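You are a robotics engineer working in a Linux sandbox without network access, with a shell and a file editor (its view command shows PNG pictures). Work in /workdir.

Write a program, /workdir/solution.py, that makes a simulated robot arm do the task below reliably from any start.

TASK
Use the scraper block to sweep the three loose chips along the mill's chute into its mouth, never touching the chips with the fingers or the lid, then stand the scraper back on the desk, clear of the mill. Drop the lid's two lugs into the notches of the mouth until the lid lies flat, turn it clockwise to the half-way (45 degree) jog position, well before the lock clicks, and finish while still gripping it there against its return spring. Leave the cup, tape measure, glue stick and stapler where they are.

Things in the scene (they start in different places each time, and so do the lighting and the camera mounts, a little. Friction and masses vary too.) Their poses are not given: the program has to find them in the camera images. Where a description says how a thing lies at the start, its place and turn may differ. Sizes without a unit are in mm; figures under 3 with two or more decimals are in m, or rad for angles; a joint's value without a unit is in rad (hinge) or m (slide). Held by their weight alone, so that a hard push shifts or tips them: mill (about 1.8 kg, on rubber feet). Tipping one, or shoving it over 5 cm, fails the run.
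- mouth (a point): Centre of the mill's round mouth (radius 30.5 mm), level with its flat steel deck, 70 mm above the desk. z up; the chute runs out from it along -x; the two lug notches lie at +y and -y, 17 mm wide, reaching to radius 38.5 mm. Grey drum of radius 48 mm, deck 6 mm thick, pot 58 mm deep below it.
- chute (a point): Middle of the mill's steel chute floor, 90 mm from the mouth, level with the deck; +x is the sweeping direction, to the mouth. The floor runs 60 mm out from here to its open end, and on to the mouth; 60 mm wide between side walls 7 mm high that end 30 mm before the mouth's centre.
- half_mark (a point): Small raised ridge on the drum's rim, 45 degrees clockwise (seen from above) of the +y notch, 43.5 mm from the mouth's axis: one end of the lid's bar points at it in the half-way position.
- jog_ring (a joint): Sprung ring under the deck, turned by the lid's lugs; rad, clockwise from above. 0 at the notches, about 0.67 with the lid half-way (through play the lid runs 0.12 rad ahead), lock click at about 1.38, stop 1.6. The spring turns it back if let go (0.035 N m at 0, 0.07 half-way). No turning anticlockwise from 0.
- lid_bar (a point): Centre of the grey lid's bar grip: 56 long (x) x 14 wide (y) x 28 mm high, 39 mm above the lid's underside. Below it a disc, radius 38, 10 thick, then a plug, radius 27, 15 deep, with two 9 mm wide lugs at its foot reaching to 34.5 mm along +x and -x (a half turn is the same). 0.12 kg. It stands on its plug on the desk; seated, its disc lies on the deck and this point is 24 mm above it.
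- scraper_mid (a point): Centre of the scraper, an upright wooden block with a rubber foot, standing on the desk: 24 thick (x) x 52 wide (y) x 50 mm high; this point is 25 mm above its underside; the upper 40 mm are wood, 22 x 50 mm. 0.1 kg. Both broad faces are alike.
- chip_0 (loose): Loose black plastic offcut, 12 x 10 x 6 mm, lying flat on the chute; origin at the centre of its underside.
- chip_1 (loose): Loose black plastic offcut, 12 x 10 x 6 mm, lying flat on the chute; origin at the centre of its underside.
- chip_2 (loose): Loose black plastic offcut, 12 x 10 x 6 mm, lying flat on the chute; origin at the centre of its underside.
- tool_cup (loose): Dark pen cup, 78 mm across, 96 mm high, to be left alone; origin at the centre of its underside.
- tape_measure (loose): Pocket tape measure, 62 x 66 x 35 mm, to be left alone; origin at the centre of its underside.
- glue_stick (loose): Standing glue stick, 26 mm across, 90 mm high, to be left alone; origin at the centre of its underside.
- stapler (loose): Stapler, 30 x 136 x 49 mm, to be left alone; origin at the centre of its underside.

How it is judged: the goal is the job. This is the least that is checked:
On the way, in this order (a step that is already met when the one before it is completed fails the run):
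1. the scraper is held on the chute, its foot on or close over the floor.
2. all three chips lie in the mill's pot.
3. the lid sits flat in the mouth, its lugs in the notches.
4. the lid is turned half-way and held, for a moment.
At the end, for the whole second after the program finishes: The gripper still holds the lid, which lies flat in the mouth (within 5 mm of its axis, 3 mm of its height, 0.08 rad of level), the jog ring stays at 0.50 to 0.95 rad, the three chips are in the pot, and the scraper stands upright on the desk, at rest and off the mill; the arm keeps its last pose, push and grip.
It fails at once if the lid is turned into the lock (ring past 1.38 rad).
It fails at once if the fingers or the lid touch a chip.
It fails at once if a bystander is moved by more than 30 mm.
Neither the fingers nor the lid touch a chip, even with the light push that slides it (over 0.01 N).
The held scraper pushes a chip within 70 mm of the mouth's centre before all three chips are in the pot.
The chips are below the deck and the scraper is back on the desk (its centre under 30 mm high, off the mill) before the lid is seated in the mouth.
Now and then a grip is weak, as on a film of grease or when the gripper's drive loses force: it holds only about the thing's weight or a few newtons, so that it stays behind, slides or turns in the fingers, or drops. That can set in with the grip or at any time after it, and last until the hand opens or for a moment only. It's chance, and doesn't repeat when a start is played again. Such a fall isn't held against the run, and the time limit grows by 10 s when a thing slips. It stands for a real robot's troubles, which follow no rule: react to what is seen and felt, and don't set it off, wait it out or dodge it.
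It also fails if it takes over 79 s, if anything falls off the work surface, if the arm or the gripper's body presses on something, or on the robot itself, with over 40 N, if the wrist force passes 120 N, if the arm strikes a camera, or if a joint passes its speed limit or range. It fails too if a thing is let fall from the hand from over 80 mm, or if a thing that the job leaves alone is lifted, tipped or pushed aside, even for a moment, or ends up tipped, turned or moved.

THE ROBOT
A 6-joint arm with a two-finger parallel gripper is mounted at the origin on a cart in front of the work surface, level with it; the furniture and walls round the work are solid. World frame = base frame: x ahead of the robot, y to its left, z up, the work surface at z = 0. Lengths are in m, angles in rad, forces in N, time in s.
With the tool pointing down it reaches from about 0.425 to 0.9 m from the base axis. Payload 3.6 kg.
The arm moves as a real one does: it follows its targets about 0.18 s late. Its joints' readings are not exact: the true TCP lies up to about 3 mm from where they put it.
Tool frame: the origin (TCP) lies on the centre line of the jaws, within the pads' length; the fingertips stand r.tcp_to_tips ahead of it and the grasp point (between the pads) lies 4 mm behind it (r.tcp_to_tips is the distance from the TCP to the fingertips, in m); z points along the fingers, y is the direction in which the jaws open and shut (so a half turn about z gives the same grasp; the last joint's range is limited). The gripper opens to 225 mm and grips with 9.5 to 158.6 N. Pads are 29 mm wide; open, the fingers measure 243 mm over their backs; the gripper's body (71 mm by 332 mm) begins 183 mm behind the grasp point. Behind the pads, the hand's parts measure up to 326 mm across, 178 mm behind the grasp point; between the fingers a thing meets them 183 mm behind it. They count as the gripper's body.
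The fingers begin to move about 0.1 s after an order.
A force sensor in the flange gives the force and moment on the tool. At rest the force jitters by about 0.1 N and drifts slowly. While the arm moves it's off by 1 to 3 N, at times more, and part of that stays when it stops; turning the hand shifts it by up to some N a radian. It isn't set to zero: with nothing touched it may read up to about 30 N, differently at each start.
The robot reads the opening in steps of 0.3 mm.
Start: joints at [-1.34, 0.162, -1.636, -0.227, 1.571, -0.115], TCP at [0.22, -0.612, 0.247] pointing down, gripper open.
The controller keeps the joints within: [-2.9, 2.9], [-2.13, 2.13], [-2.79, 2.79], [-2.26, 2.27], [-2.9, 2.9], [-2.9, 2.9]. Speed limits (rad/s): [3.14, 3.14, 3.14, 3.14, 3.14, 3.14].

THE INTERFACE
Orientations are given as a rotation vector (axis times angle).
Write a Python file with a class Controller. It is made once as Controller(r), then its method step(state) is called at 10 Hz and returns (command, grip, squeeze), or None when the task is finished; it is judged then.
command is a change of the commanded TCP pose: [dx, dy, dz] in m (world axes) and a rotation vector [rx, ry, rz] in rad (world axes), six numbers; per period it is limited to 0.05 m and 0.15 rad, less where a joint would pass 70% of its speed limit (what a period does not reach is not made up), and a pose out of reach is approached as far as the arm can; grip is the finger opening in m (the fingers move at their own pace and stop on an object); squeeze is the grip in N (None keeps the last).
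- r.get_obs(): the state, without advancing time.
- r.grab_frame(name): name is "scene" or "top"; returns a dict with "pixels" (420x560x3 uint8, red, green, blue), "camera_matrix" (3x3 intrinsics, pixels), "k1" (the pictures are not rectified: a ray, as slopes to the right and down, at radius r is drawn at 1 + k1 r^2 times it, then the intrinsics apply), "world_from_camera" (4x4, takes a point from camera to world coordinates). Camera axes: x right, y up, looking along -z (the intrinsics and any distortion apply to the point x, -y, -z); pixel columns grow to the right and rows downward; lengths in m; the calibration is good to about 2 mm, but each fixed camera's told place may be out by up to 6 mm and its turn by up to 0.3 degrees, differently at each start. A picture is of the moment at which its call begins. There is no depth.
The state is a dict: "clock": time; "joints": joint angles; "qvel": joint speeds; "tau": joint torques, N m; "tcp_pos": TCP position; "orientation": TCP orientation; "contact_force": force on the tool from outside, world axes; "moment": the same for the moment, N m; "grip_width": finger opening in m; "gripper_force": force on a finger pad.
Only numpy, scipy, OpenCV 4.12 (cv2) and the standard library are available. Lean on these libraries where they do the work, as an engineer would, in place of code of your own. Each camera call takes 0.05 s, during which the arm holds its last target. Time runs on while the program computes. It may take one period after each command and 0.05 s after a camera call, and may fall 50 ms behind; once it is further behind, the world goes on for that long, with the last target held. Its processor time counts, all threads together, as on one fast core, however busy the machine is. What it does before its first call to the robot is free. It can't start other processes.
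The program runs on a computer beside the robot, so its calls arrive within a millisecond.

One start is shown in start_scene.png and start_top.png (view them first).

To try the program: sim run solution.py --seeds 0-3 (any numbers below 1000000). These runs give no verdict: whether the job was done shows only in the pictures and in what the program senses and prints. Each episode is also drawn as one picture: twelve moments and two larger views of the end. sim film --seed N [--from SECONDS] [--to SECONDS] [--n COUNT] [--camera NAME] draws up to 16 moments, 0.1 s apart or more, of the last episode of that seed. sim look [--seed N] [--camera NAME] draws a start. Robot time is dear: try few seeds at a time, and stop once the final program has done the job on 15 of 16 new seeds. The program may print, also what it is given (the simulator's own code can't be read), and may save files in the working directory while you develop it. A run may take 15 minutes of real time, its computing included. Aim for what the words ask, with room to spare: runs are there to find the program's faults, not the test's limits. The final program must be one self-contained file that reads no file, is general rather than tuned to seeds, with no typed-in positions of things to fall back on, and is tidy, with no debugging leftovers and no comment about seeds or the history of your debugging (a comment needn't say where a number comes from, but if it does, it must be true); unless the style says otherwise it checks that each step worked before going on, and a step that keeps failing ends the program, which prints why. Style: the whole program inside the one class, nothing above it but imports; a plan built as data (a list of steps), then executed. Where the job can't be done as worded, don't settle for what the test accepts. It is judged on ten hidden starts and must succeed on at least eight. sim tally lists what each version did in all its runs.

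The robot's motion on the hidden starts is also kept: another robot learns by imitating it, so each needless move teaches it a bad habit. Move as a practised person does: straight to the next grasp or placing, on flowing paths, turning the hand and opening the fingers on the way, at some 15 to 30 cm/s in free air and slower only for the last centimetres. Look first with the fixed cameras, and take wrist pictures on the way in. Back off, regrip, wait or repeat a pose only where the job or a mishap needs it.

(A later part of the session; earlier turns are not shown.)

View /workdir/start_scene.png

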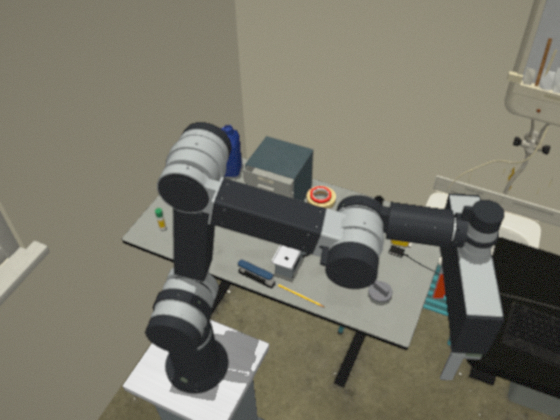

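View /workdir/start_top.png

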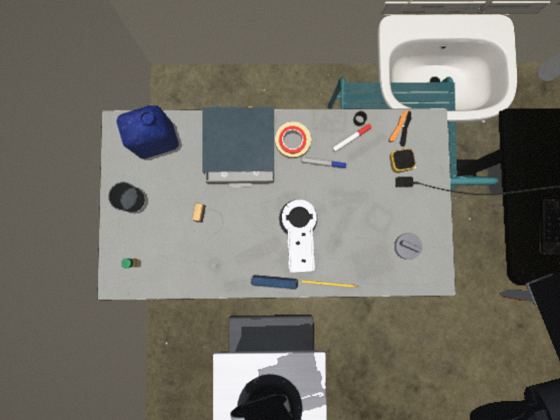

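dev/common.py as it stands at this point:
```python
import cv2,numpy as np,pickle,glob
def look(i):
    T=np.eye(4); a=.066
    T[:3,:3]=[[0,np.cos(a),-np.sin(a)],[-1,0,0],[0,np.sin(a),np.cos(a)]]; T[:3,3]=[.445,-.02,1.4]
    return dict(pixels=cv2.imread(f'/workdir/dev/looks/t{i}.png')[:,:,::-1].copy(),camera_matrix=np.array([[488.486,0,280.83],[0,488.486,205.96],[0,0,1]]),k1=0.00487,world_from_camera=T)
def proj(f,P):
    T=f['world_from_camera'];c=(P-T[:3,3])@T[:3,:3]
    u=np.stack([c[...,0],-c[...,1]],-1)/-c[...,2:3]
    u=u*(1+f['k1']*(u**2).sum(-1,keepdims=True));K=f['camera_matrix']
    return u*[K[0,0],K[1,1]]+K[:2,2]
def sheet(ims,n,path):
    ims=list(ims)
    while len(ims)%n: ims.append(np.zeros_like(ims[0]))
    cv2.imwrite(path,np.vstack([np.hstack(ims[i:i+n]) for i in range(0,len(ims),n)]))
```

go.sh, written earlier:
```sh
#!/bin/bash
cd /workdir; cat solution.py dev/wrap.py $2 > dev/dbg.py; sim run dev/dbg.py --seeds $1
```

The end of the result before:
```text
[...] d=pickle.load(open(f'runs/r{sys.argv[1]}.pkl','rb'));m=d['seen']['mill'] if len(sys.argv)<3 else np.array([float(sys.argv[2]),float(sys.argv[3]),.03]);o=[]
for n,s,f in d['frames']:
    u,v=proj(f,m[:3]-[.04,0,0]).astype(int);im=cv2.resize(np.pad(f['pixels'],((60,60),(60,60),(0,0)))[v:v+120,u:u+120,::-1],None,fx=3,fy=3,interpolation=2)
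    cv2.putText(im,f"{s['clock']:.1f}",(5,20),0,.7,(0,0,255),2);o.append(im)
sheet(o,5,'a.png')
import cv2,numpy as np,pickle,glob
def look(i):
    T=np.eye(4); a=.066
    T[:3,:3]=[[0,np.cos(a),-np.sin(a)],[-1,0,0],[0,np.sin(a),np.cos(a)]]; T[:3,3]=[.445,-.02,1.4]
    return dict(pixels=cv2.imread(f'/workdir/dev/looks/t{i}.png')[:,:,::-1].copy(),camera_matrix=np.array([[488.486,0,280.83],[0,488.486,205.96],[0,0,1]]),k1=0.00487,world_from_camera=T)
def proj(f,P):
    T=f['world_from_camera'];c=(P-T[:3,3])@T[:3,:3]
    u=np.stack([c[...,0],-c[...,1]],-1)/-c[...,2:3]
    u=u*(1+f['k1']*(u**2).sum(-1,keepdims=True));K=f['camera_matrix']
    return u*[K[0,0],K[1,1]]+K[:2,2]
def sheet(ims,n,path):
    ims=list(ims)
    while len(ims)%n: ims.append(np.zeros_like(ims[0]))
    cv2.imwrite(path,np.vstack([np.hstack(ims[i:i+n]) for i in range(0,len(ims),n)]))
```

```bash
cd /workdir && bash dev/go.sh 304-307
```

```text
seed 304: ran (23.68 s, 0.18 s of it while the program computed)
  peaks (forces smoothed over 0.04 s; joint_speed as a share of its limit): {'wrist_N': 8.47, 'joint_speed': 0.36}
  printed:
    log 42
      gap 5.0 4.4 3.4 1.7 2.3 2.5 1.9 1.5 1.4 1.4 1.5 1.7 2.1 2.4 2.6 Fmax [2. 1. 1.]
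      inspect chips 0 unchecked 0.00 mill moved [ 0.  -0.   0.  -1.5]
      inspect chips 0 unchecked 0.00 mill moved [ 0.  -0.   0.  -1.5]
      lower lid 20.7 touch [-4.4 28.3 55.3] F [-1.  0.  6.]
      jog dMz 0.08 F [-1.8 -1.7  7.9] z 0.0552 w 0.013850000000000001
    Done: the lid is held at the jog position.
seed 305: ran (20.67 s, 0.17 s of it while the program computed)
  peaks (forces smoothed over 0.04 s; joint_speed as a share of its limit): {'wrist_N': 8.13, 'joint_speed': 0.33}
  printed:
    log 44
      gap 4.8 4.3 3.2 1.7 2.3 2.5 2.0 1.5 1.4 1.4 1.7 2.1 2.6 2.8 2.0 1.5 Fmax [1. 1. 2.]
      inspect chips 0 unchecked 0.00 mill moved [-0.1  0.1  0.   1.4]
      inspect chips 0 unchecked 0.00 mill moved [-0.  -0.   0.   0.4]
      lower lid 17.7 touch [-27.6  22.3  54.8] F [ 0. -0.  4.]
      jog dMz 0.274 F [-1.8  0.8  4.8] z 0.0536 w 0.013850000000000001
    Done: the lid is held at the jog position.
seed 306: ran (25.49 s, 0.19 s of it while the program computed)
  peaks (forces smoothed over 0.04 s; joint_speed as a share of its limit): {'wrist_N': 9.6, 'joint_speed': 0.46}
  printed:
    log 45
      gap 4.5 4.2 3.5 2.5 3.8 3.4 2.4 1.7 1.4 1.3 1.3 1.3 1.4 1.5 1.5 Fmax [2. 1. 1.]
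      inspect chips 0 unchecked 0.00 mill moved [-0.1 -0.1  0.  -0.4]
      inspect chips 0 unchecked 0.00 mill moved [-0.1 -0.1  0.  -0.4]
      lower lid 22.5 touch [-20.2 -14.2  55.3] F [-1.  1.  8.]
      jog dMz 0.085 F [-1.  -1.7 10.7] z 0.0553 w 0.013850000000000001
    Done: the lid is held at the jog position.
seed 307: ran (19.88 s, 0.18 s of it while the program computed)
  peaks (forces smoothed over 0.04 s; joint_speed as a share of its limit): {'wrist_N': 10.05, 'joint_speed': 0.52}
  printed:
    log 43
      gap 4.8 4.3 3.3 2.0 3.2 2.7 1.3 1.1 1.3 2.0 2.9 2.8 2.1 1.6 1.3 1.2 1.2 1.2 Fmax [1. 2. 1.]
      inspect chips 0 unchecked 0.73 mill moved [0. 0. 0. 0.]
      inspect chips 0 unchecked 0.00 mill moved [-0.  -0.1  0.   0.4]
      lower lid 16.9 touch [-15.2  22.4  55. ] F [-2.  1.  8.]
      jog dMz -0.016 F [-3.4  2.7 11.3] z 0.055 w 0.013850000000000001
    Done: the lid is held at the jog position.
seed 304 drawn, picture: /workdir/pics/film_49_304.png
seed 305 drawn, picture: /workdir/pics/film_49_305.png
seed 306 drawn, picture: /workdir/pics/film_49_306.png
seed 307 drawn, picture: /workdir/pics/film_49_307.png
4 run
```

```bash
cd /workdir && sim run solution.py --seeds 308-311; python3 - <<'E'
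import pickle,numpy as np
np.set_printoptions(precision=3,suppress=True,linewidth=200)
for i in (43,42,45,38):
    d=pickle.load(open(f'dev/runs/r{i}.pkl','rb'))
    L=[l for l in d['log']][-32:]
    print(i,' '.join(f"{L[0]['hand'][3]-l['hand'][3]:.2f}:{l['moment'][2]-L[0]['moment'][2]:.2f}" for l in L))
E
```

```text
seed 308: ran (23.27 s, 0.17 s of it while the program computed)
  peaks (forces smoothed over 0.04 s; joint_speed as a share of its limit): {'wrist_N': 12.07, 'joint_speed': 0.31}
  printed:
    Done: the lid is held at the jog position.
seed 309: ran (20.88 s, 0.18 s of it while the program computed)
  peaks (forces smoothed over 0.04 s; joint_speed as a share of its limit): {'wrist_N': 10.45, 'joint_speed': 0.39}
  printed:
    Done: the lid is held at the jog position.
seed 310: ran (24.58 s, 0.18 s of it while the program computed)
  peaks (forces smoothed over 0.04 s; joint_speed as a share of its limit): {'wrist_N': 28.91, 'joint_speed': 0.27}
  printed:
    Done: the lid is held at the jog position.
seed 311: ran (22.77 s, 0.22 s of it while the program computed)
  peaks (forces smoothed over 0.04 s; joint_speed as a share of its limit): {'wrist_N': 9.41, 'joint_speed': 0.55}
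  printed:
    Done: the lid is held at the jog position.
seed 308 drawn, picture: /workdir/pics/film_53_308.png
seed 309 drawn, picture: /workdir/pics/film_53_309.png
seed 310 drawn, picture: /workdir/pics/film_53_310.png
seed 311 drawn, picture: /workdir/pics/film_53_311.png
4 run
43 0.00:0.00 -0.00:0.01 -0.00:-0.00 -0.00:0.01 -0.00:0.01 -0.00:0.00 -0.00:-0.01 -0.00:0.01 -0.00:-0.01 -0.00:0.01 -0.00:0.02 -0.00:0.02 -0.00:0.01 -0.00:0.01 -0.00:0.02 -0.00:0.02 0.00:0.07 0.03:0.07 0.08:0.11 0.14:0.11 0.21:0.07 0.29:0.06 0.37:0.07 0.44:0.05 0.52:0.04 0.60:0.00 0.67:-0.03 0.72:-0.03 0.75:-0.05 0.77:-0.05 0.78:-0.02 0.78:-0.01
42 0.00:0.00 -0.02:-0.01 -0.03:0.00 -0.04:-0.02 -0.04:-0.01 -0.04:0.01 -0.04:-0.00 -0.04:-0.01 -0.04:-0.01 -0.04:-0.04 -0.04:-0.00 -0.04:-0.02 -0.04:-0.01 -0.04:-0.01 -0.04:-0.00 -0.04:0.01 -0.04:0.04 -0.00:0.01 0.04:0.06 0.10:0.07 0.18:0.07 0.25:0.07 0.33:0.11 0.41:0.09 0.49:0.10 0.57:0.08 0.63:0.07 0.68:0.06 0.72:0.06 0.73:0.06 0.74:0.08 0.74:0.07
45 0.00:0.00 0.01:0.01 0.01:0.00 0.01:0.02 0.02:0.02 0.02:0.03 0.02:0.01 0.02:0.03 0.02:0.02 0.02:-0.00 0.02:0.02 0.02:0.02 0.02:-0.02 0.02:-0.02 0.02:-0.00 0.02:0.03 0.03:0.07 0.06:0.06 0.10:0.12 0.17:0.08 0.24:0.11 0.32:0.08 0.39:0.07 0.47:0.09 0.55:0.07 0.63:0.07 0.69:0.08 0.74:0.07 0.78:0.06 0.79:0.08 0.80:0.09 0.80:0.10
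38 0.00:0.00 -0.01:-0.03 -0.01:-0.03 -0.01:-0.00 -0.01:-0.01 -0.01:-0.01 -0.01:-0.02 -0.01:-0.01 -0.01:-0.01 -0.01:-0.03 -0.01:0.00 -0.01:-0.01 -0.01:-0.03 -0.01:-0.01 -0.01:-0.01 -0.01:-0.00 -0.01:0.07 0.02:0.10 0.07:0.09 0.13:0.10 0.21:0.18 0.28:0.20 0.36:0.27 0.44:0.31 0.52:0.35 0.59:0.40 0.66:0.44 0.71:0.46 0.74:0.45 0.76:0.48 0.77:0.46 0.77:0.47
```

View /workdir/pics/film_53_310.png

```bash
cd /workdir && bash dev/go.sh 310
```

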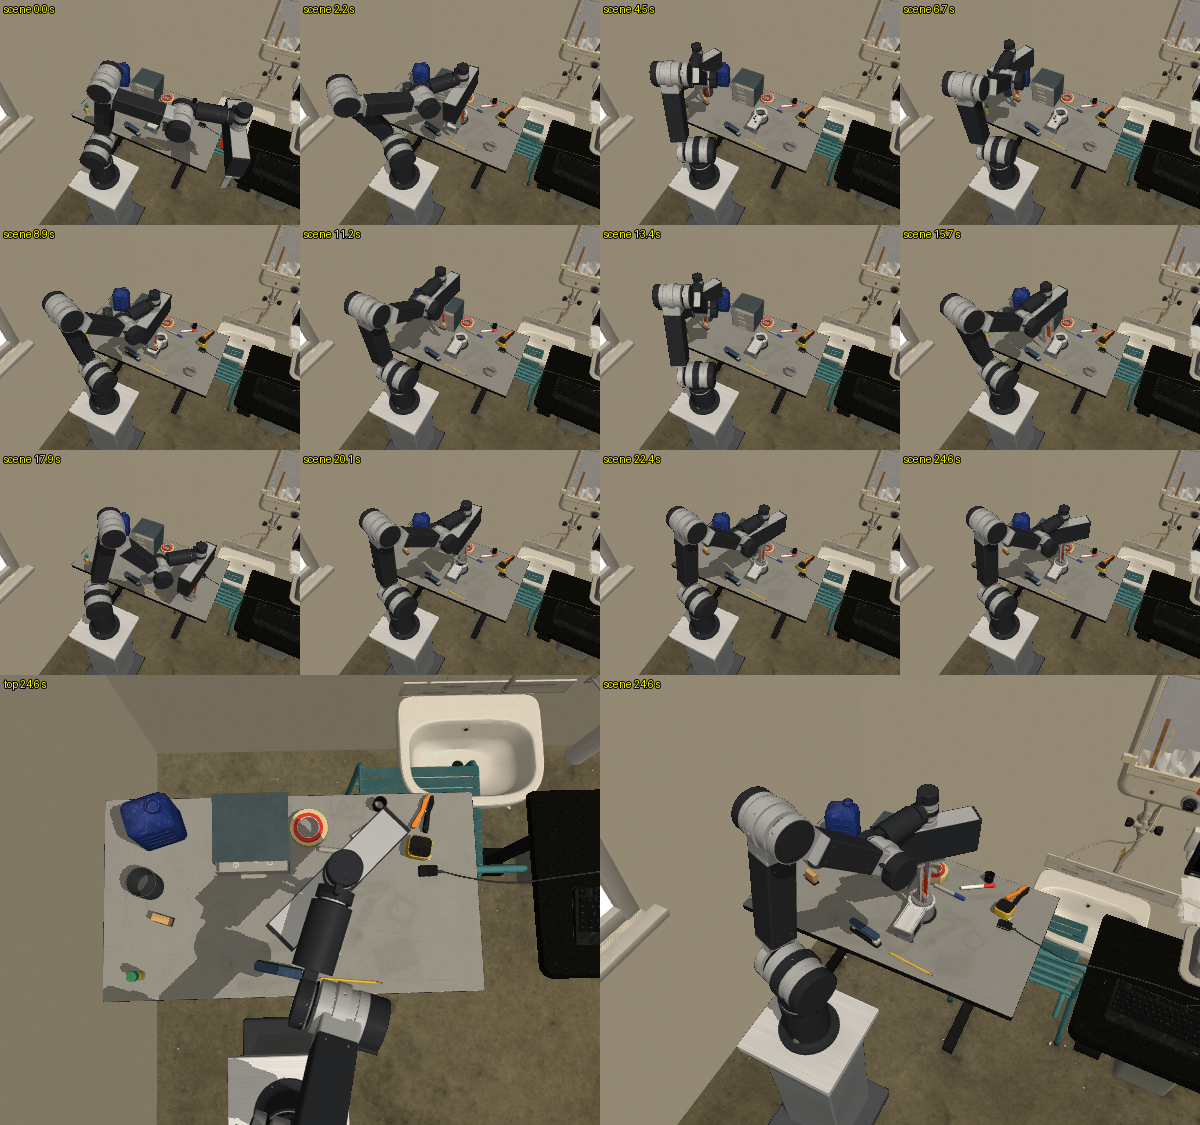

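```text
seed 310: ran (24.52 s, 0.12 s of it while the program computed)
  peaks (forces smoothed over 0.04 s; joint_speed as a share of its limit): {'wrist_N': 30.47, 'joint_speed': 0.27}
  printed:
    log 46
      gap 4.7 4.3 3.2 1.5 2.3 2.6 2.0 1.5 1.4 1.4 1.5 1.8 2.2 2.6 2.6 Fmax [2. 1. 2.]
      inspect chips 0 unchecked 0.00 mill moved [-0.  -0.1  0.  -1. ]
      inspect chips 0 unchecked 0.00 mill moved [ 0.1 -0.1  0.  -4.5]
      lower lid 21.5 touch [-24.8 -20.4  55.3] F [-1.  0.  6.]
      jog dMz 1.254 F [-11.5   3.9  27.5] z 0.0552 w 0.013850000000000001
    Done: the lid is held at the jog position.
seed 310 drawn, picture: /workdir/pics/film_54_310.png
1 run
```

```bash
cd /workdir && python3 - <<'E'
import pickle,numpy as np
from scipy.spatial.transform import Rotation as R
np.set_printoptions(precision=2,suppress=True,linewidth=200)
for i in (46,38):
    d=pickle.load(open(f'dev/runs/r{i}.pkl','rb'))
    L=d['log'][-26:];b=L[0]
    for l in L:
        z=R.from_rotvec(l['orientation']).apply([0,0,1])
        print(f"{l['clock']:.1f}",l['tag'],(l['hand']-b['hand'])*[1000,1000,1000,1],(l['sent']-b['hand'])*[1000,1000,1000,1],l['contact_force']-b['contact_force'],l['moment']-b['moment'],z[:2]*1000)
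E
```

```text
20.7 seat/lower/lower [0. 0. 0. 0.] [-0.33  0.41 -7.38 -0.  ] [0. 0. 0.] [0. 0. 0.] [ 0.45 -0.13]
20.8 seat/lower/lower [-0.11  0.06 -2.63 -0.  ] [-0.33  0.41 -9.46 -0.  ] [ 0.6   0.25 -0.19] [ 0.   -0.02  0.01] [ 0.28 -0.1 ]
20.9 seat/lower/lower [-0.13  0.15 -5.1  -0.  ] [ -0.33   0.41 -11.02  -0.  ] [-0.06 -0.28 -0.44] [-0.02  0.01  0.  ] [ 0.27 -0.05]
21.0 seat/lower/lower [-0.22  0.18 -7.44 -0.  ] [ -0.33   0.41 -12.06  -0.  ] [-0.94  0.2  -0.07] [-0.01 -0.01 -0.02] [ 0.06 -0.01]
21.1 seat/lower/lower [-0.25  0.19 -9.31 -0.  ] [ -0.33   0.41 -12.59  -0.  ] [-0.33  0.52 -0.51] [-0.01  0.01  0.01] [0.04 0.02]
21.2 seat/lower/lower [ -0.27   0.16 -10.67  -0.  ] [ -0.33   0.41 -12.98  -0.  ] [-0.2   0.39 -0.25] [0.   0.   0.01] [ 0.   -0.01]
21.3 seat/lower/lower [ -0.24   0.21 -11.54  -0.  ] [ -0.33   0.41 -13.38  -0.  ] [-0.09  0.5  -0.07] [ 0.    0.   -0.01] [0.06 0.01]
21.4 seat/lower/lower [  0.02   0.09 -11.86  -0.  ] [ -0.33   0.41 -11.36  -0.  ] [-1.09  0.45  3.88] [ 0.02  0.42 -0.  ] [ 0.7  -0.23]
21.5 jog/jog [  0.27   0.   -11.88  -0.  ] [ -0.33   0.41 -11.36  -0.02] [-1.34  0.85  5.67] [ 0.05  0.6  -0.01] [ 1.29 -0.45]
21.6 jog/jog [  0.27  -0.02 -11.86  -0.  ] [ -0.33   0.41 -11.36  -0.06] [-0.36  0.03  5.61] [-0.15  0.35  0.05] [ 1.31 -0.49]
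21.7 jog/jog [  0.29  -0.05 -11.86  -0.01] [ -0.33   0.41 -11.36  -0.12] [ 0.01 -0.96  5.68] [-0.39  0.12  0.07] [ 1.33 -0.49]
21.8 jog/jog [  0.28  -0.02 -11.86  -0.04] [ -0.33   0.41 -11.36  -0.2 ] [ 0.12 -0.68  5.72] [-0.39  0.12  0.11] [ 1.33 -0.5 ]
21.9 jog/jog [  0.24  -0.05 -11.87  -0.09] [ -0.33   0.41 -11.36  -0.28] [-1.13 -1.08  5.86] [-0.43  0.64  0.22] [ 1.26 -0.52]
22.0 jog/jog [  0.2   -0.21 -11.86  -0.15] [ -0.33   0.41 -11.36  -0.35] [-2.24 -0.53  4.96] [-0.28  0.73  0.29] [ 1.16 -0.92]
22.1 jog/jog [  0.15  -0.31 -11.88  -0.22] [ -0.33   0.41 -11.36  -0.43] [-2.8  -0.92  5.9 ] [-0.35  0.89  0.35] [ 1.03 -1.2 ]
22.2 jog/jog [  0.15  -0.29 -11.88  -0.3 ] [ -0.33   0.41 -11.36  -0.51] [-2.61 -0.68  5.85] [-0.29  0.92  0.44] [ 1.   -1.23]
22.3 jog/jog [  0.18  -0.31 -11.87  -0.38] [ -0.33   0.41 -11.36  -0.59] [-2.76 -1.    6.14] [-0.22  0.96  0.58] [ 1.05 -1.22]
22.4 jog/jog [  0.18  -0.29 -11.85  -0.46] [ -0.33   0.41 -11.36  -0.67] [-2.93 -2.6   5.75] [-0.16  1.    0.61] [ 1.08 -1.19]
22.5 jog/jog [  0.19  -0.29 -11.86  -0.53] [ -0.33   0.41 -11.36  -0.73] [-3.29 -0.77  6.33] [-0.09  0.96  0.73] [ 1.08 -1.17]
22.6 jog/jog [  0.12  -0.25 -11.9   -0.61] [ -0.33   0.41 -11.36  -0.77] [-4.82 -0.14  6.62] [0.42 1.78 0.84] [ 0.97 -1.14]
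22.7 jog/jog [  0.09  -0.21 -11.92  -0.68] [ -0.35   0.41 -11.34  -0.79] [-6.95  1.9  11.48] [1.22 2.65 0.97] [ 0.87 -1.02]
22.8 jog/jog [  0.01  -0.18 -11.98  -0.73] [ -0.43   0.41 -11.25  -0.79] [-11.5    3.15  17.07] [1.97 4.13 1.13] [ 0.66 -0.92]
22.9 jog/jog [ -0.03  -0.18 -12.    -0.76] [ -0.6    0.41 -11.04  -0.79] [-14.3    4.29  21.44] [2.23 4.83 1.18] [ 0.55 -0.88]
23.0 jog/jog [ -0.06  -0.18 -11.98  -0.78] [ -0.86   0.41 -10.7   -0.79] [-13.86   5.06  23.35] [2.31 4.97 1.22] [ 0.51 -0.92]
23.1 jog/jog [ -0.07  -0.11 -12.02  -0.78] [ -1.18   0.41 -10.22  -0.79] [-13.25   4.58  24.85] [2.28 4.7  1.22] [ 0.44 -0.82]
23.2  [ -0.07  -0.16 -11.98  -0.78] [ -1.18   0.41 -10.22  -0.79] [-11.65   4.27  27.25] [2.14 4.08 1.26] [ 0.42 -0.86]
18.2 seat/lower/lower [0. 0. 0. 0.] [-0.32  0.39 -6.94  0.  ] [0. 0. 0.] [0. 0. 0.] [ 0.33 -0.19]
18.3 seat/lower/lower [-0.14  0.04 -2.6   0.  ] [-0.32  0.39 -8.5   0.  ] [-0.07 -0.09  0.49] [0.01 0.01 0.01] [ 0.1  -0.07]
18.4 seat/lower/lower [-0.18  0.05 -4.88  0.  ] [-0.32  0.39 -9.55  0.  ] [-0.22 -0.5   0.4 ] [-0.01 -0.02  0.01] [ 0.04 -0.03]
18.5 seat/lower/lower [-0.24  0.09 -6.81  0.  ] [ -0.32   0.39 -10.07   0.  ] [-0.62 -0.05  0.21] [ 0.   -0.02 -0.01] [-0.1   0.04]
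18.6 seat/lower/lower [-0.25  0.07 -8.17  0.  ] [ -0.32   0.39 -10.47   0.  ] [-0.26 -0.35 -0.32] [-0.01 -0.01  0.03] [-0.07  0.04]
18.7 seat/lower/lower [-0.21  0.07 -9.02  0.  ] [ -0.32   0.39 -10.86   0.  ] [ 0.28 -0.19  0.2 ] [-0.02 -0.01  0.01] [0.01 0.01]
18.8 seat/lower/lower [-0.22  0.06 -9.61  0.  ] [ -0.32   0.39 -11.26   0.  ] [-0.45  0.25  2.7 ] [ 0.18  0.25 -0.01] [-0.   -0.02]
18.9 seat/lower/lower [ 0.1  -0.07 -9.65  0.  ] [-0.32  0.39 -9.15  0.  ] [-2.93  1.35  8.4 ] [0.88 1.13 0.01] [ 0.8 -0.4]
19.0 jog/jog [ 0.17 -0.12 -9.72  0.  ] [-0.32  0.39 -9.14 -0.02] [-4.89  2.76 11.56] [1.39 1.89 0.01] [ 1.04 -0.56]
19.1 jog/jog [ 0.2  -0.16 -9.69  0.  ] [-0.32  0.39 -9.12 -0.06] [-4.9   2.76 11.42] [1.4  1.92 0.02] [ 1.11 -0.57]
19.2 jog/jog [ 0.18 -0.11 -9.73 -0.  ] [-0.32  0.39 -9.08 -0.12] [-3.43  2.87 10.86] [1.36 1.35 0.1 ] [ 1.06 -0.52]
19.3 jog/jog [ 0.21 -0.15 -9.68 -0.03] [-0.32  0.39 -9.05 -0.2 ] [-2.5   2.07 10.63] [1.11 1.   0.12] [ 1.13 -0.58]
19.4 jog/jog [ 0.22 -0.17 -9.66 -0.08] [-0.32  0.39 -9.02 -0.27] [-1.95  0.7   9.87] [0.48 0.77 0.11] [ 1.16 -0.65]
19.5 jog/jog [ 0.23 -0.19 -9.63 -0.14] [-0.32  0.39 -9.01 -0.35] [-1.5  -0.55  9.17] [0.3  0.58 0.12] [ 1.22 -0.65]
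19.6 jog/jog [ 0.23 -0.16 -9.67 -0.21] [-0.32  0.39 -9.01 -0.43] [0.09 0.58 8.58] [ 0.01 -0.1   0.2 ] [ 1.18 -0.63]
19.7 jog/jog [ 0.18 -0.2  -9.69 -0.29] [-0.32  0.39 -9.01 -0.51] [ 1.32 -1.23  8.57] [-0.38 -0.01  0.22] [ 1.07 -0.67]
19.8 jog/jog [ 0.21 -0.22 -9.66 -0.37] [-0.32  0.39 -9.01 -0.59] [-0.4  -3.15  7.67] [-0.83  0.19  0.29] [ 1.12 -0.77]
19.9 jog/jog [ 0.19 -0.25 -9.68 -0.45] [-0.32  0.39 -9.01 -0.67] [-0.4  -5.13  8.91] [-1.37  0.43  0.34] [ 1.09 -0.79]
20.0 jog/jog [ 0.17 -0.3  -9.67 -0.52] [-0.32  0.38 -9.01 -0.73] [-1.04 -6.28  8.86] [-1.94  0.74  0.37] [ 1.04 -0.89]
20.1 jog/jog [ 0.09 -0.48 -9.66 -0.6 ] [-0.32  0.37 -9.01 -0.77] [ 0.   -4.73  9.4 ] [-1.65  0.58  0.42] [ 1.04 -0.84]
20.2 jog/jog [ 0.04 -0.6  -9.66 -0.67] [-0.32  0.35 -9.01 -0.79] [-1.82 -5.94  8.44] [-1.81  0.74  0.46] [ 1.03 -0.88]
20.3 jog/jog [ 0.03 -0.65 -9.67 -0.72] [-0.32  0.32 -9.01 -0.79] [-2.12 -6.1   8.31] [-1.93  0.92  0.48] [ 1.05 -0.91]
20.4 jog/jog [-0.01 -0.73 -9.65 -0.75] [-0.32  0.3  -9.01 -0.79] [-2.07 -6.03  8.71] [-1.99  1.03  0.47] [ 1.04 -0.95]
20.5 jog/jog [-0.01 -0.75 -9.64 -0.77] [-0.32  0.26 -9.01 -0.79] [-1.78 -6.27  8.52] [-1.95  1.03  0.5 ] [ 1.06 -0.92]
20.6 jog/jog [-0.05 -0.76 -9.68 -0.77] [-0.32  0.22 -9.01 -0.79] [-1.62 -6.09  8.6 ] [-1.91  1.03  0.48] [ 0.96 -0.92]
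20.7  [-0.02 -0.76 -9.67 -0.78] [-0.32  0.22 -9.01 -0.79] [-1.45 -5.79  8.43] [-1.84  1.02  0.49] [ 1.03 -0.87]
```

```bash
cd /workdir && python3 - <<'E'
import pickle,numpy as np
np.set_printoptions(precision=2,suppress=True,linewidth=200)
for i in range(38,47):
    d=pickle.load(open(f'dev/runs/r{i}.pkl','rb'))
    L=[l for l in d['log'] if 'travel' in l['tag']]
    q=np.array([l['joints'][5] for l in L]);y=np.array([l['hand'][3] for l in L]);m=np.array([l['moment'][2] for l in L])
    J=[l for l in d['log'] if 'jog' in l['tag']]
    p=np.polyfit(q,m,1)
    print(i,'q6 range',q.min().round(2),q.max().round(2),'slope',p[0].round(3),'res',np.std(m-np.polyval(p,q)).round(3),'| jog q6',J[0]['joints'][5].round(2),J[-1]['joints'][5].round(2),'dM',(J[-1]['moment'][2]-J[0]['moment'][2]).round(2),'tau6',np.array([l['tau'][5] for l in J[::3]]),'g',np.array([l['gripper_force'] for l in J[::5]]))
E
sim film --seed 310 --from 20 --to 24.4 --n 8 --camera scene
```

```text
38 q6 range -1.81 0.85 slope 0.074 res 0.149 | jog q6 -2.26 -1.49 dM 0.47 tau6 [-1.83  2.45  2.6   2.6   2.23  1.93] g [35.01 35.   35.   35.  ]
39 q6 range -0.61 1.39 slope 0.247 res 0.135 | jog q6 1.4 2.18 dM 0.29 tau6 [1.85 2.44 2.61 2.6  2.23 1.95] g [35.01 35.   35.   34.99]
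40 q6 range -0.12 0.97 slope 0.036 res 0.031 | jog q6 1.0 1.78 dM 0.28 tau6 [1.84 2.42 2.59 2.58 2.22 1.93] g [35.01 35.   35.01 35.01]
41 q6 range -0.12 1.24 slope 0.001 res 0.029 | jog q6 1.0 1.78 dM 0.26 tau6 [1.83 2.45 2.61 2.59 2.24 1.94] g [34.94 34.93 34.93 34.94]
42 q6 range -1.59 1.25 slope 0.018 res 0.017 | jog q6 -1.99 -1.21 dM 0.08 tau6 [-1.83  2.34  2.59  2.59  2.22  1.93] g [34.98 34.98 34.99 34.99]
43 q6 range -1.62 1.1 slope -0.336 res 0.14 | jog q6 -2.02 -1.24 dM -0.04 tau6 [-1.85  2.43  2.58  2.59  2.22  1.92] g [35.   35.   35.   35.01]
44 q6 range -0.12 1.8 slope 0.112 res 0.029 | jog q6 1.31 2.09 dM 0.25 tau6 [1.84 2.41 2.59 2.57 2.2  1.89] g [35.   35.   34.99 35.  ]
45 q6 range -0.37 2.63 slope -0.087 res 0.061 | jog q6 0.91 1.69 dM 0.09 tau6 [1.83 2.43 2.6  2.61 2.25 1.94] g [35.01 35.01 35.02 35.02]
46 q6 range -0.12 2.31 slope 0.27 res 0.079 | jog q6 1.25 2.03 dM 1.23 tau6 [1.83 2.4  2.6  2.6  2.31 2.17] g [35.   35.   35.   35.05]
picture: /workdir/pics/part_2_310.png
```

```bash
cd /workdir && sim run solution.py --seeds 312-315
```

```text
seed 312: ran (22.11 s, 0.11 s of it while the program computed)
  peaks (forces smoothed over 0.04 s; joint_speed as a share of its limit): {'wrist_N': 6.04, 'joint_speed': 0.43}
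  printed:
    Done: the lid is held at the jog position.
seed 313: ran (20.48 s, 0.18 s of it while the program computed)
  peaks (forces smoothed over 0.04 s; joint_speed as a share of its limit): {'wrist_N': 27.1, 'joint_speed': 0.5}
  printed:
    Done: the lid is held at the jog position.
seed 314: ran (21.81 s, 0.11 s of it while the program computed)
  peaks (forces smoothed over 0.04 s; joint_speed as a share of its limit): {'wrist_N': 10.33, 'joint_speed': 0.54}
  printed:
    Done: the lid is held at the jog position.
seed 315: ran (22.39 s, 0.19 s of it while the program computed)
  peaks (forces smoothed over 0.04 s; joint_speed as a share of its limit): {'wrist_N': 10.91, 'joint_speed': 0.51}
  printed:
    Done: the lid is held at the jog position.
seed 312 drawn, picture: /workdir/pics/film_58_312.png
seed 313 drawn, picture: /workdir/pics/film_58_313.png
seed 314 drawn, picture: /workdir/pics/film_58_314.png
seed 315 drawn, picture: /workdir/pics/film_58_315.png
4 run
```

```bash
cd /workdir/dev && python3 - <<'E'
from common import *
V=[]
for s in range(300,316):
    p=sorted(glob.glob(f'../pics/film_*_{s}.png'))[0]
    im=cv2.imread(p)[675:,600:][170:340,140:470]
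    im=cv2.resize(im,None,fx=1.4,fy=1.4,interpolation=2);cv2.putText(im,str(s),(5,20),0,.7,(0,0,255),2);V.append(im)
sheet(V,4,'a.png')
o=[]
for i in range(38,47):
    d=pickle.load(open(f'runs/r{i}.pkl','rb'));m=d['seen']['mill']
    t=[l['clock'] for l in d['log'] if 'grip' in l['tag']][-1]
    fs=[f for n,s,f in d['frames'] if s['clock']<=t]
    for f in (fs[0],fs[-1]):
        u,v=proj(f,m[:3]-[.05*np.cos(m[3]),.05*np.sin(m[3]),0]).astype(int)
        im=f['pixels'][v-45:v+45,u-45:u+45,::-1]/255.
        o.append(cv2.resize((im**.45*255).astype(np.uint8),None,fx=3,fy=3,interpolation=2))
sheet(o,6,'b.png')
E
```

View /workdir/dev/a.png

View /workdir/dev/b.png

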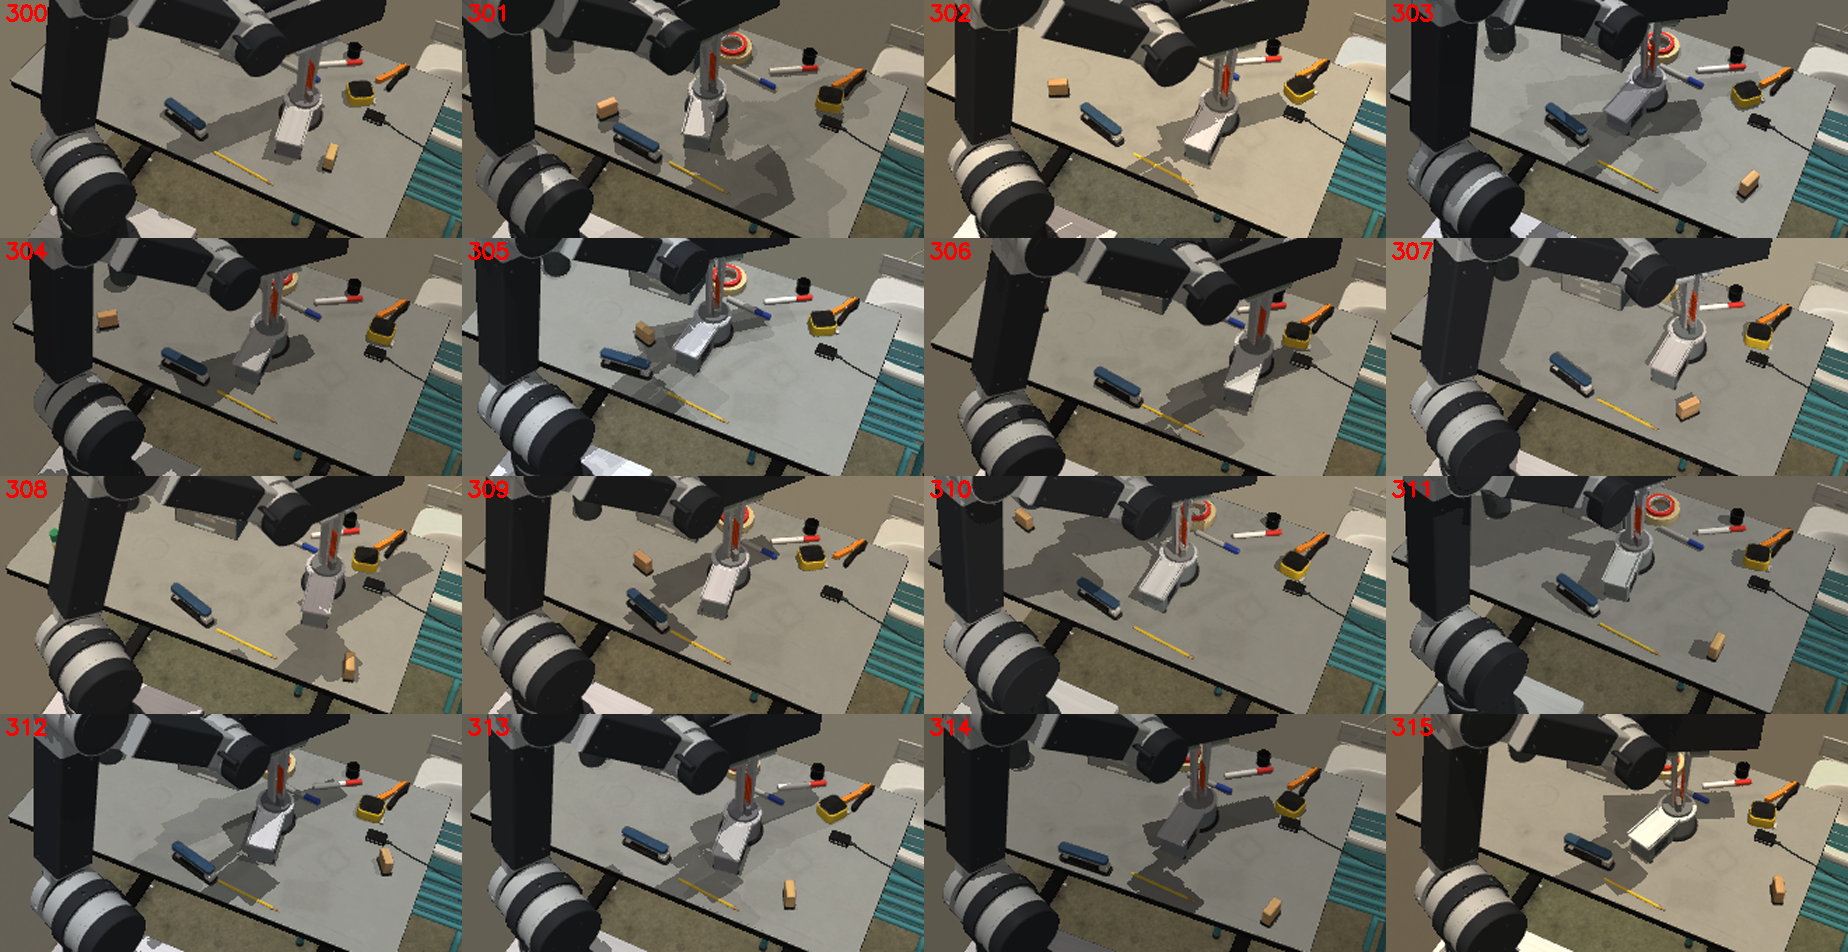

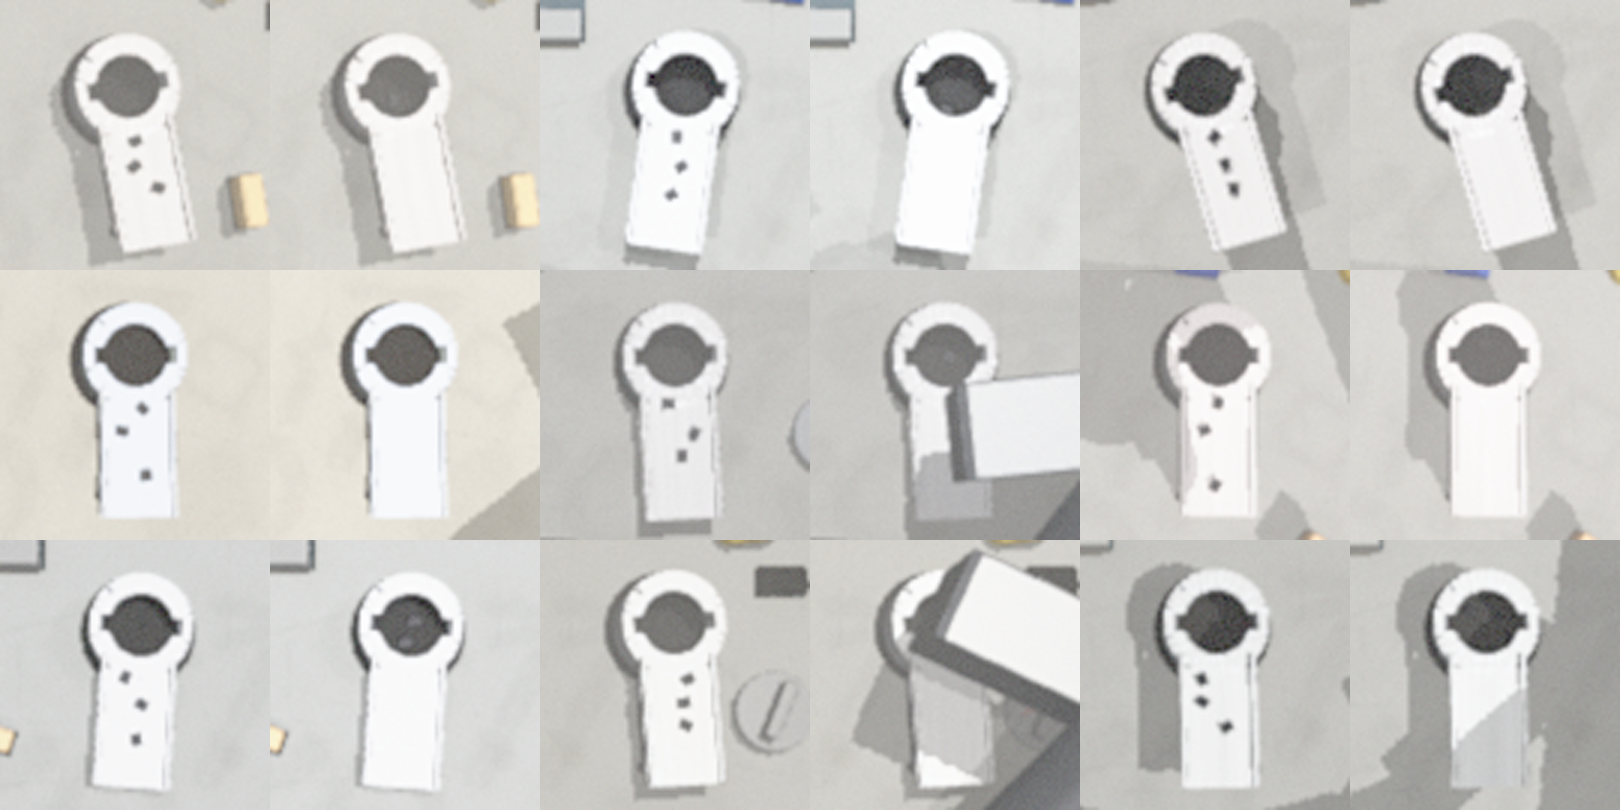

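```bash
cd /workdir && bash dev/go.sh 313; python3 - <<'E'
import pickle,numpy as np
d=pickle.load(open('dev/runs/r47.pkl','rb'));L=d['log']
F=np.array([l['contact_force'] for l in L])
for k in range(5,len(L)):
    e=F[k]-np.median(F[max(0,k-12):k-3],axis=0)
    if np.linalg.norm(e)>8:print(round(L[k]['clock'],1),L[k]['tag'],e.round(0))
E
cd dev; python3 - <<'E'
from common import *
o=[]
for i in range(38,47):
    d=pickle.load(open(f'runs/r{i}.pkl','rb'))
    fs=[f['pixels'].astype(float) for n,s,f in d['frames']]
    a,b=fs[0],fs[-1]
    o.append(cv2.resize(np.clip(128+(b-a)*1.5,0,255).astype(np.uint8)[90:320,90:470,::-1],None,fx=1.4,fy=1.4))
im=cv2.imread('../pics/film_49_306.png')[675:,:600][100:330,90:470]
o[-1]=cv2.resize(im,None,fx=1.4,fy=1.4)
sheet(o,3,'a.png')
E
cd ..; sim tally | tail -15
```

View /workdir/dev/a.png

```text
seed 313: ran (20.42 s, 0.12 s of it while the program computed)
  peaks (forces smoothed over 0.04 s; joint_speed as a share of its limit): {'wrist_N': 11.56, 'joint_speed': 0.5}
  printed:
    log 47
      ODD True 3.4 g 9.3 w 21.9 sweep/travel/follow
      ODD False 3.5 g 12.0 w 21.9 sweep/travel/follow
      lower scraper 5.8 touch [  3.3 -10.6  75. ] F [-5.  2. 11.]
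      gap 0.0 -0.0 -0.6 -0.4 1.0 3.2 2.2 2.0 1.6 1.4 1.3 1.3 1.6 2.1 2.6 2.5 1.8 Fmax [ 8.  4. 12.]
      inspect chips 0 unchecked 0.00 mill moved [ 0.  -0.   0.  -0.1]
      inspect chips 0 unchecked 0.00 mill moved [-0.   0.   0.   0.1]
      lower lid 17.4 touch [-33.7  31.7  55.2] F [-1.  0.  8.]
      jog dMz -0.32 F [-3.4  1.   7.4] z 0.0551 w 0.013850000000000001
    Done: the lid is held at the jog position.
seed 313 drawn, picture: /workdir/pics/film_59_313.png
1 run
5.7 sweep/lower/lower [-5.  2. 11.]
5.8 sweep/skim/skim [-5.  2. 10.]
5.9 sweep/skim/skim [-5.  2. 10.]
17.4 jog/jog [-1.  1.  8.]
17.5 jog/jog [-1.  0.  8.]
17.7 jog/jog [ 0. -1.  8.]
17.9 jog/jog [-3. -1.  8.]
versions 1-13: 31 runs
version 14, dev/dbg.py: 1 runs, on seeds 200; peak wrist force 8 N, highest fall 37 mm, largest shift of a thing to be left alone 0 mm
version 15, dev/dbg.py: 1 runs, on seeds 205; peak wrist force 11 N, highest fall 82 mm, largest shift of a thing to be left alone 0 mm
version 16, dev/dbg.py: 1 runs, on seeds 210; peak wrist force 8 N, highest fall 89 mm, largest shift of a thing to be left alone 0 mm
version 17, dev/dbg.py: 1 runs, on seeds 202; peak wrist force 43 N, highest fall 66 mm, largest shift of a thing to be left alone 0 mm
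version 18, dev/dbg.py: 1 runs, on seeds 200; peak wrist force 18 N, highest fall 43 mm, largest shift of a thing to be left alone 0 mm
version 19, dev/dbg.py: 1 runs, on seeds 205; peak wrist force 6 N, highest fall 63 mm, largest shift of a thing to be left alone 0 mm
version 20, dev/dbg.py: 1 runs, on seeds 202; peak wrist force 7 N, highest fall 66 mm, largest shift of a thing to be left alone 0 mm
version 21, dev/dbg.py: 1 runs, on seeds 210; peak wrist force 4 N, highest fall 92 mm, largest shift of a thing to be left alone 22 mm
version 22, dev/dbg.py: 1 runs, on seeds 207; peak wrist force 9 N, highest fall 87 mm, largest shift of a thing to be left alone 0 mm
version 23, dev/dbg.py: 1 runs, on seeds 210; peak wrist force 78 N, highest fall 104 mm, largest shift of a thing to be left alone 22 mm
version 24, dev/dbg.py: 10 runs, on seeds 300-307,310,313; peak wrist force 30 N, highest fall 47 mm, largest shift of a thing to be left alone 0 mm
version 25, solution.py as it stands: 8 runs, on seeds 308-315; peak wrist force 29 N, highest fall 47 mm, largest shift of a thing to be left alone 0 mm
```

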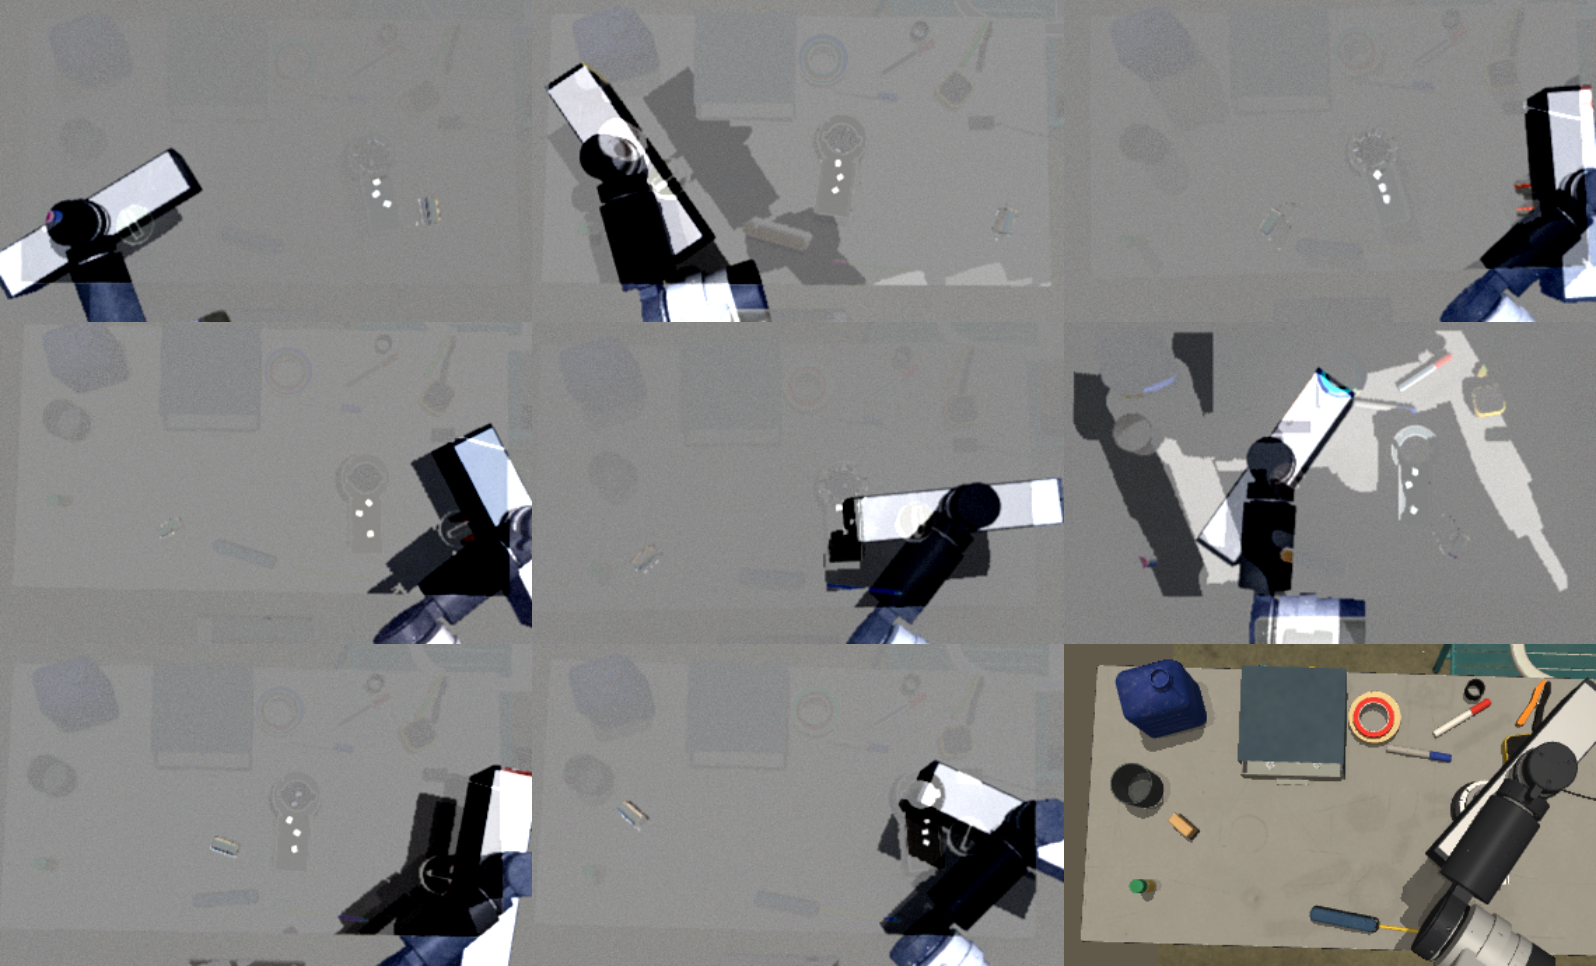

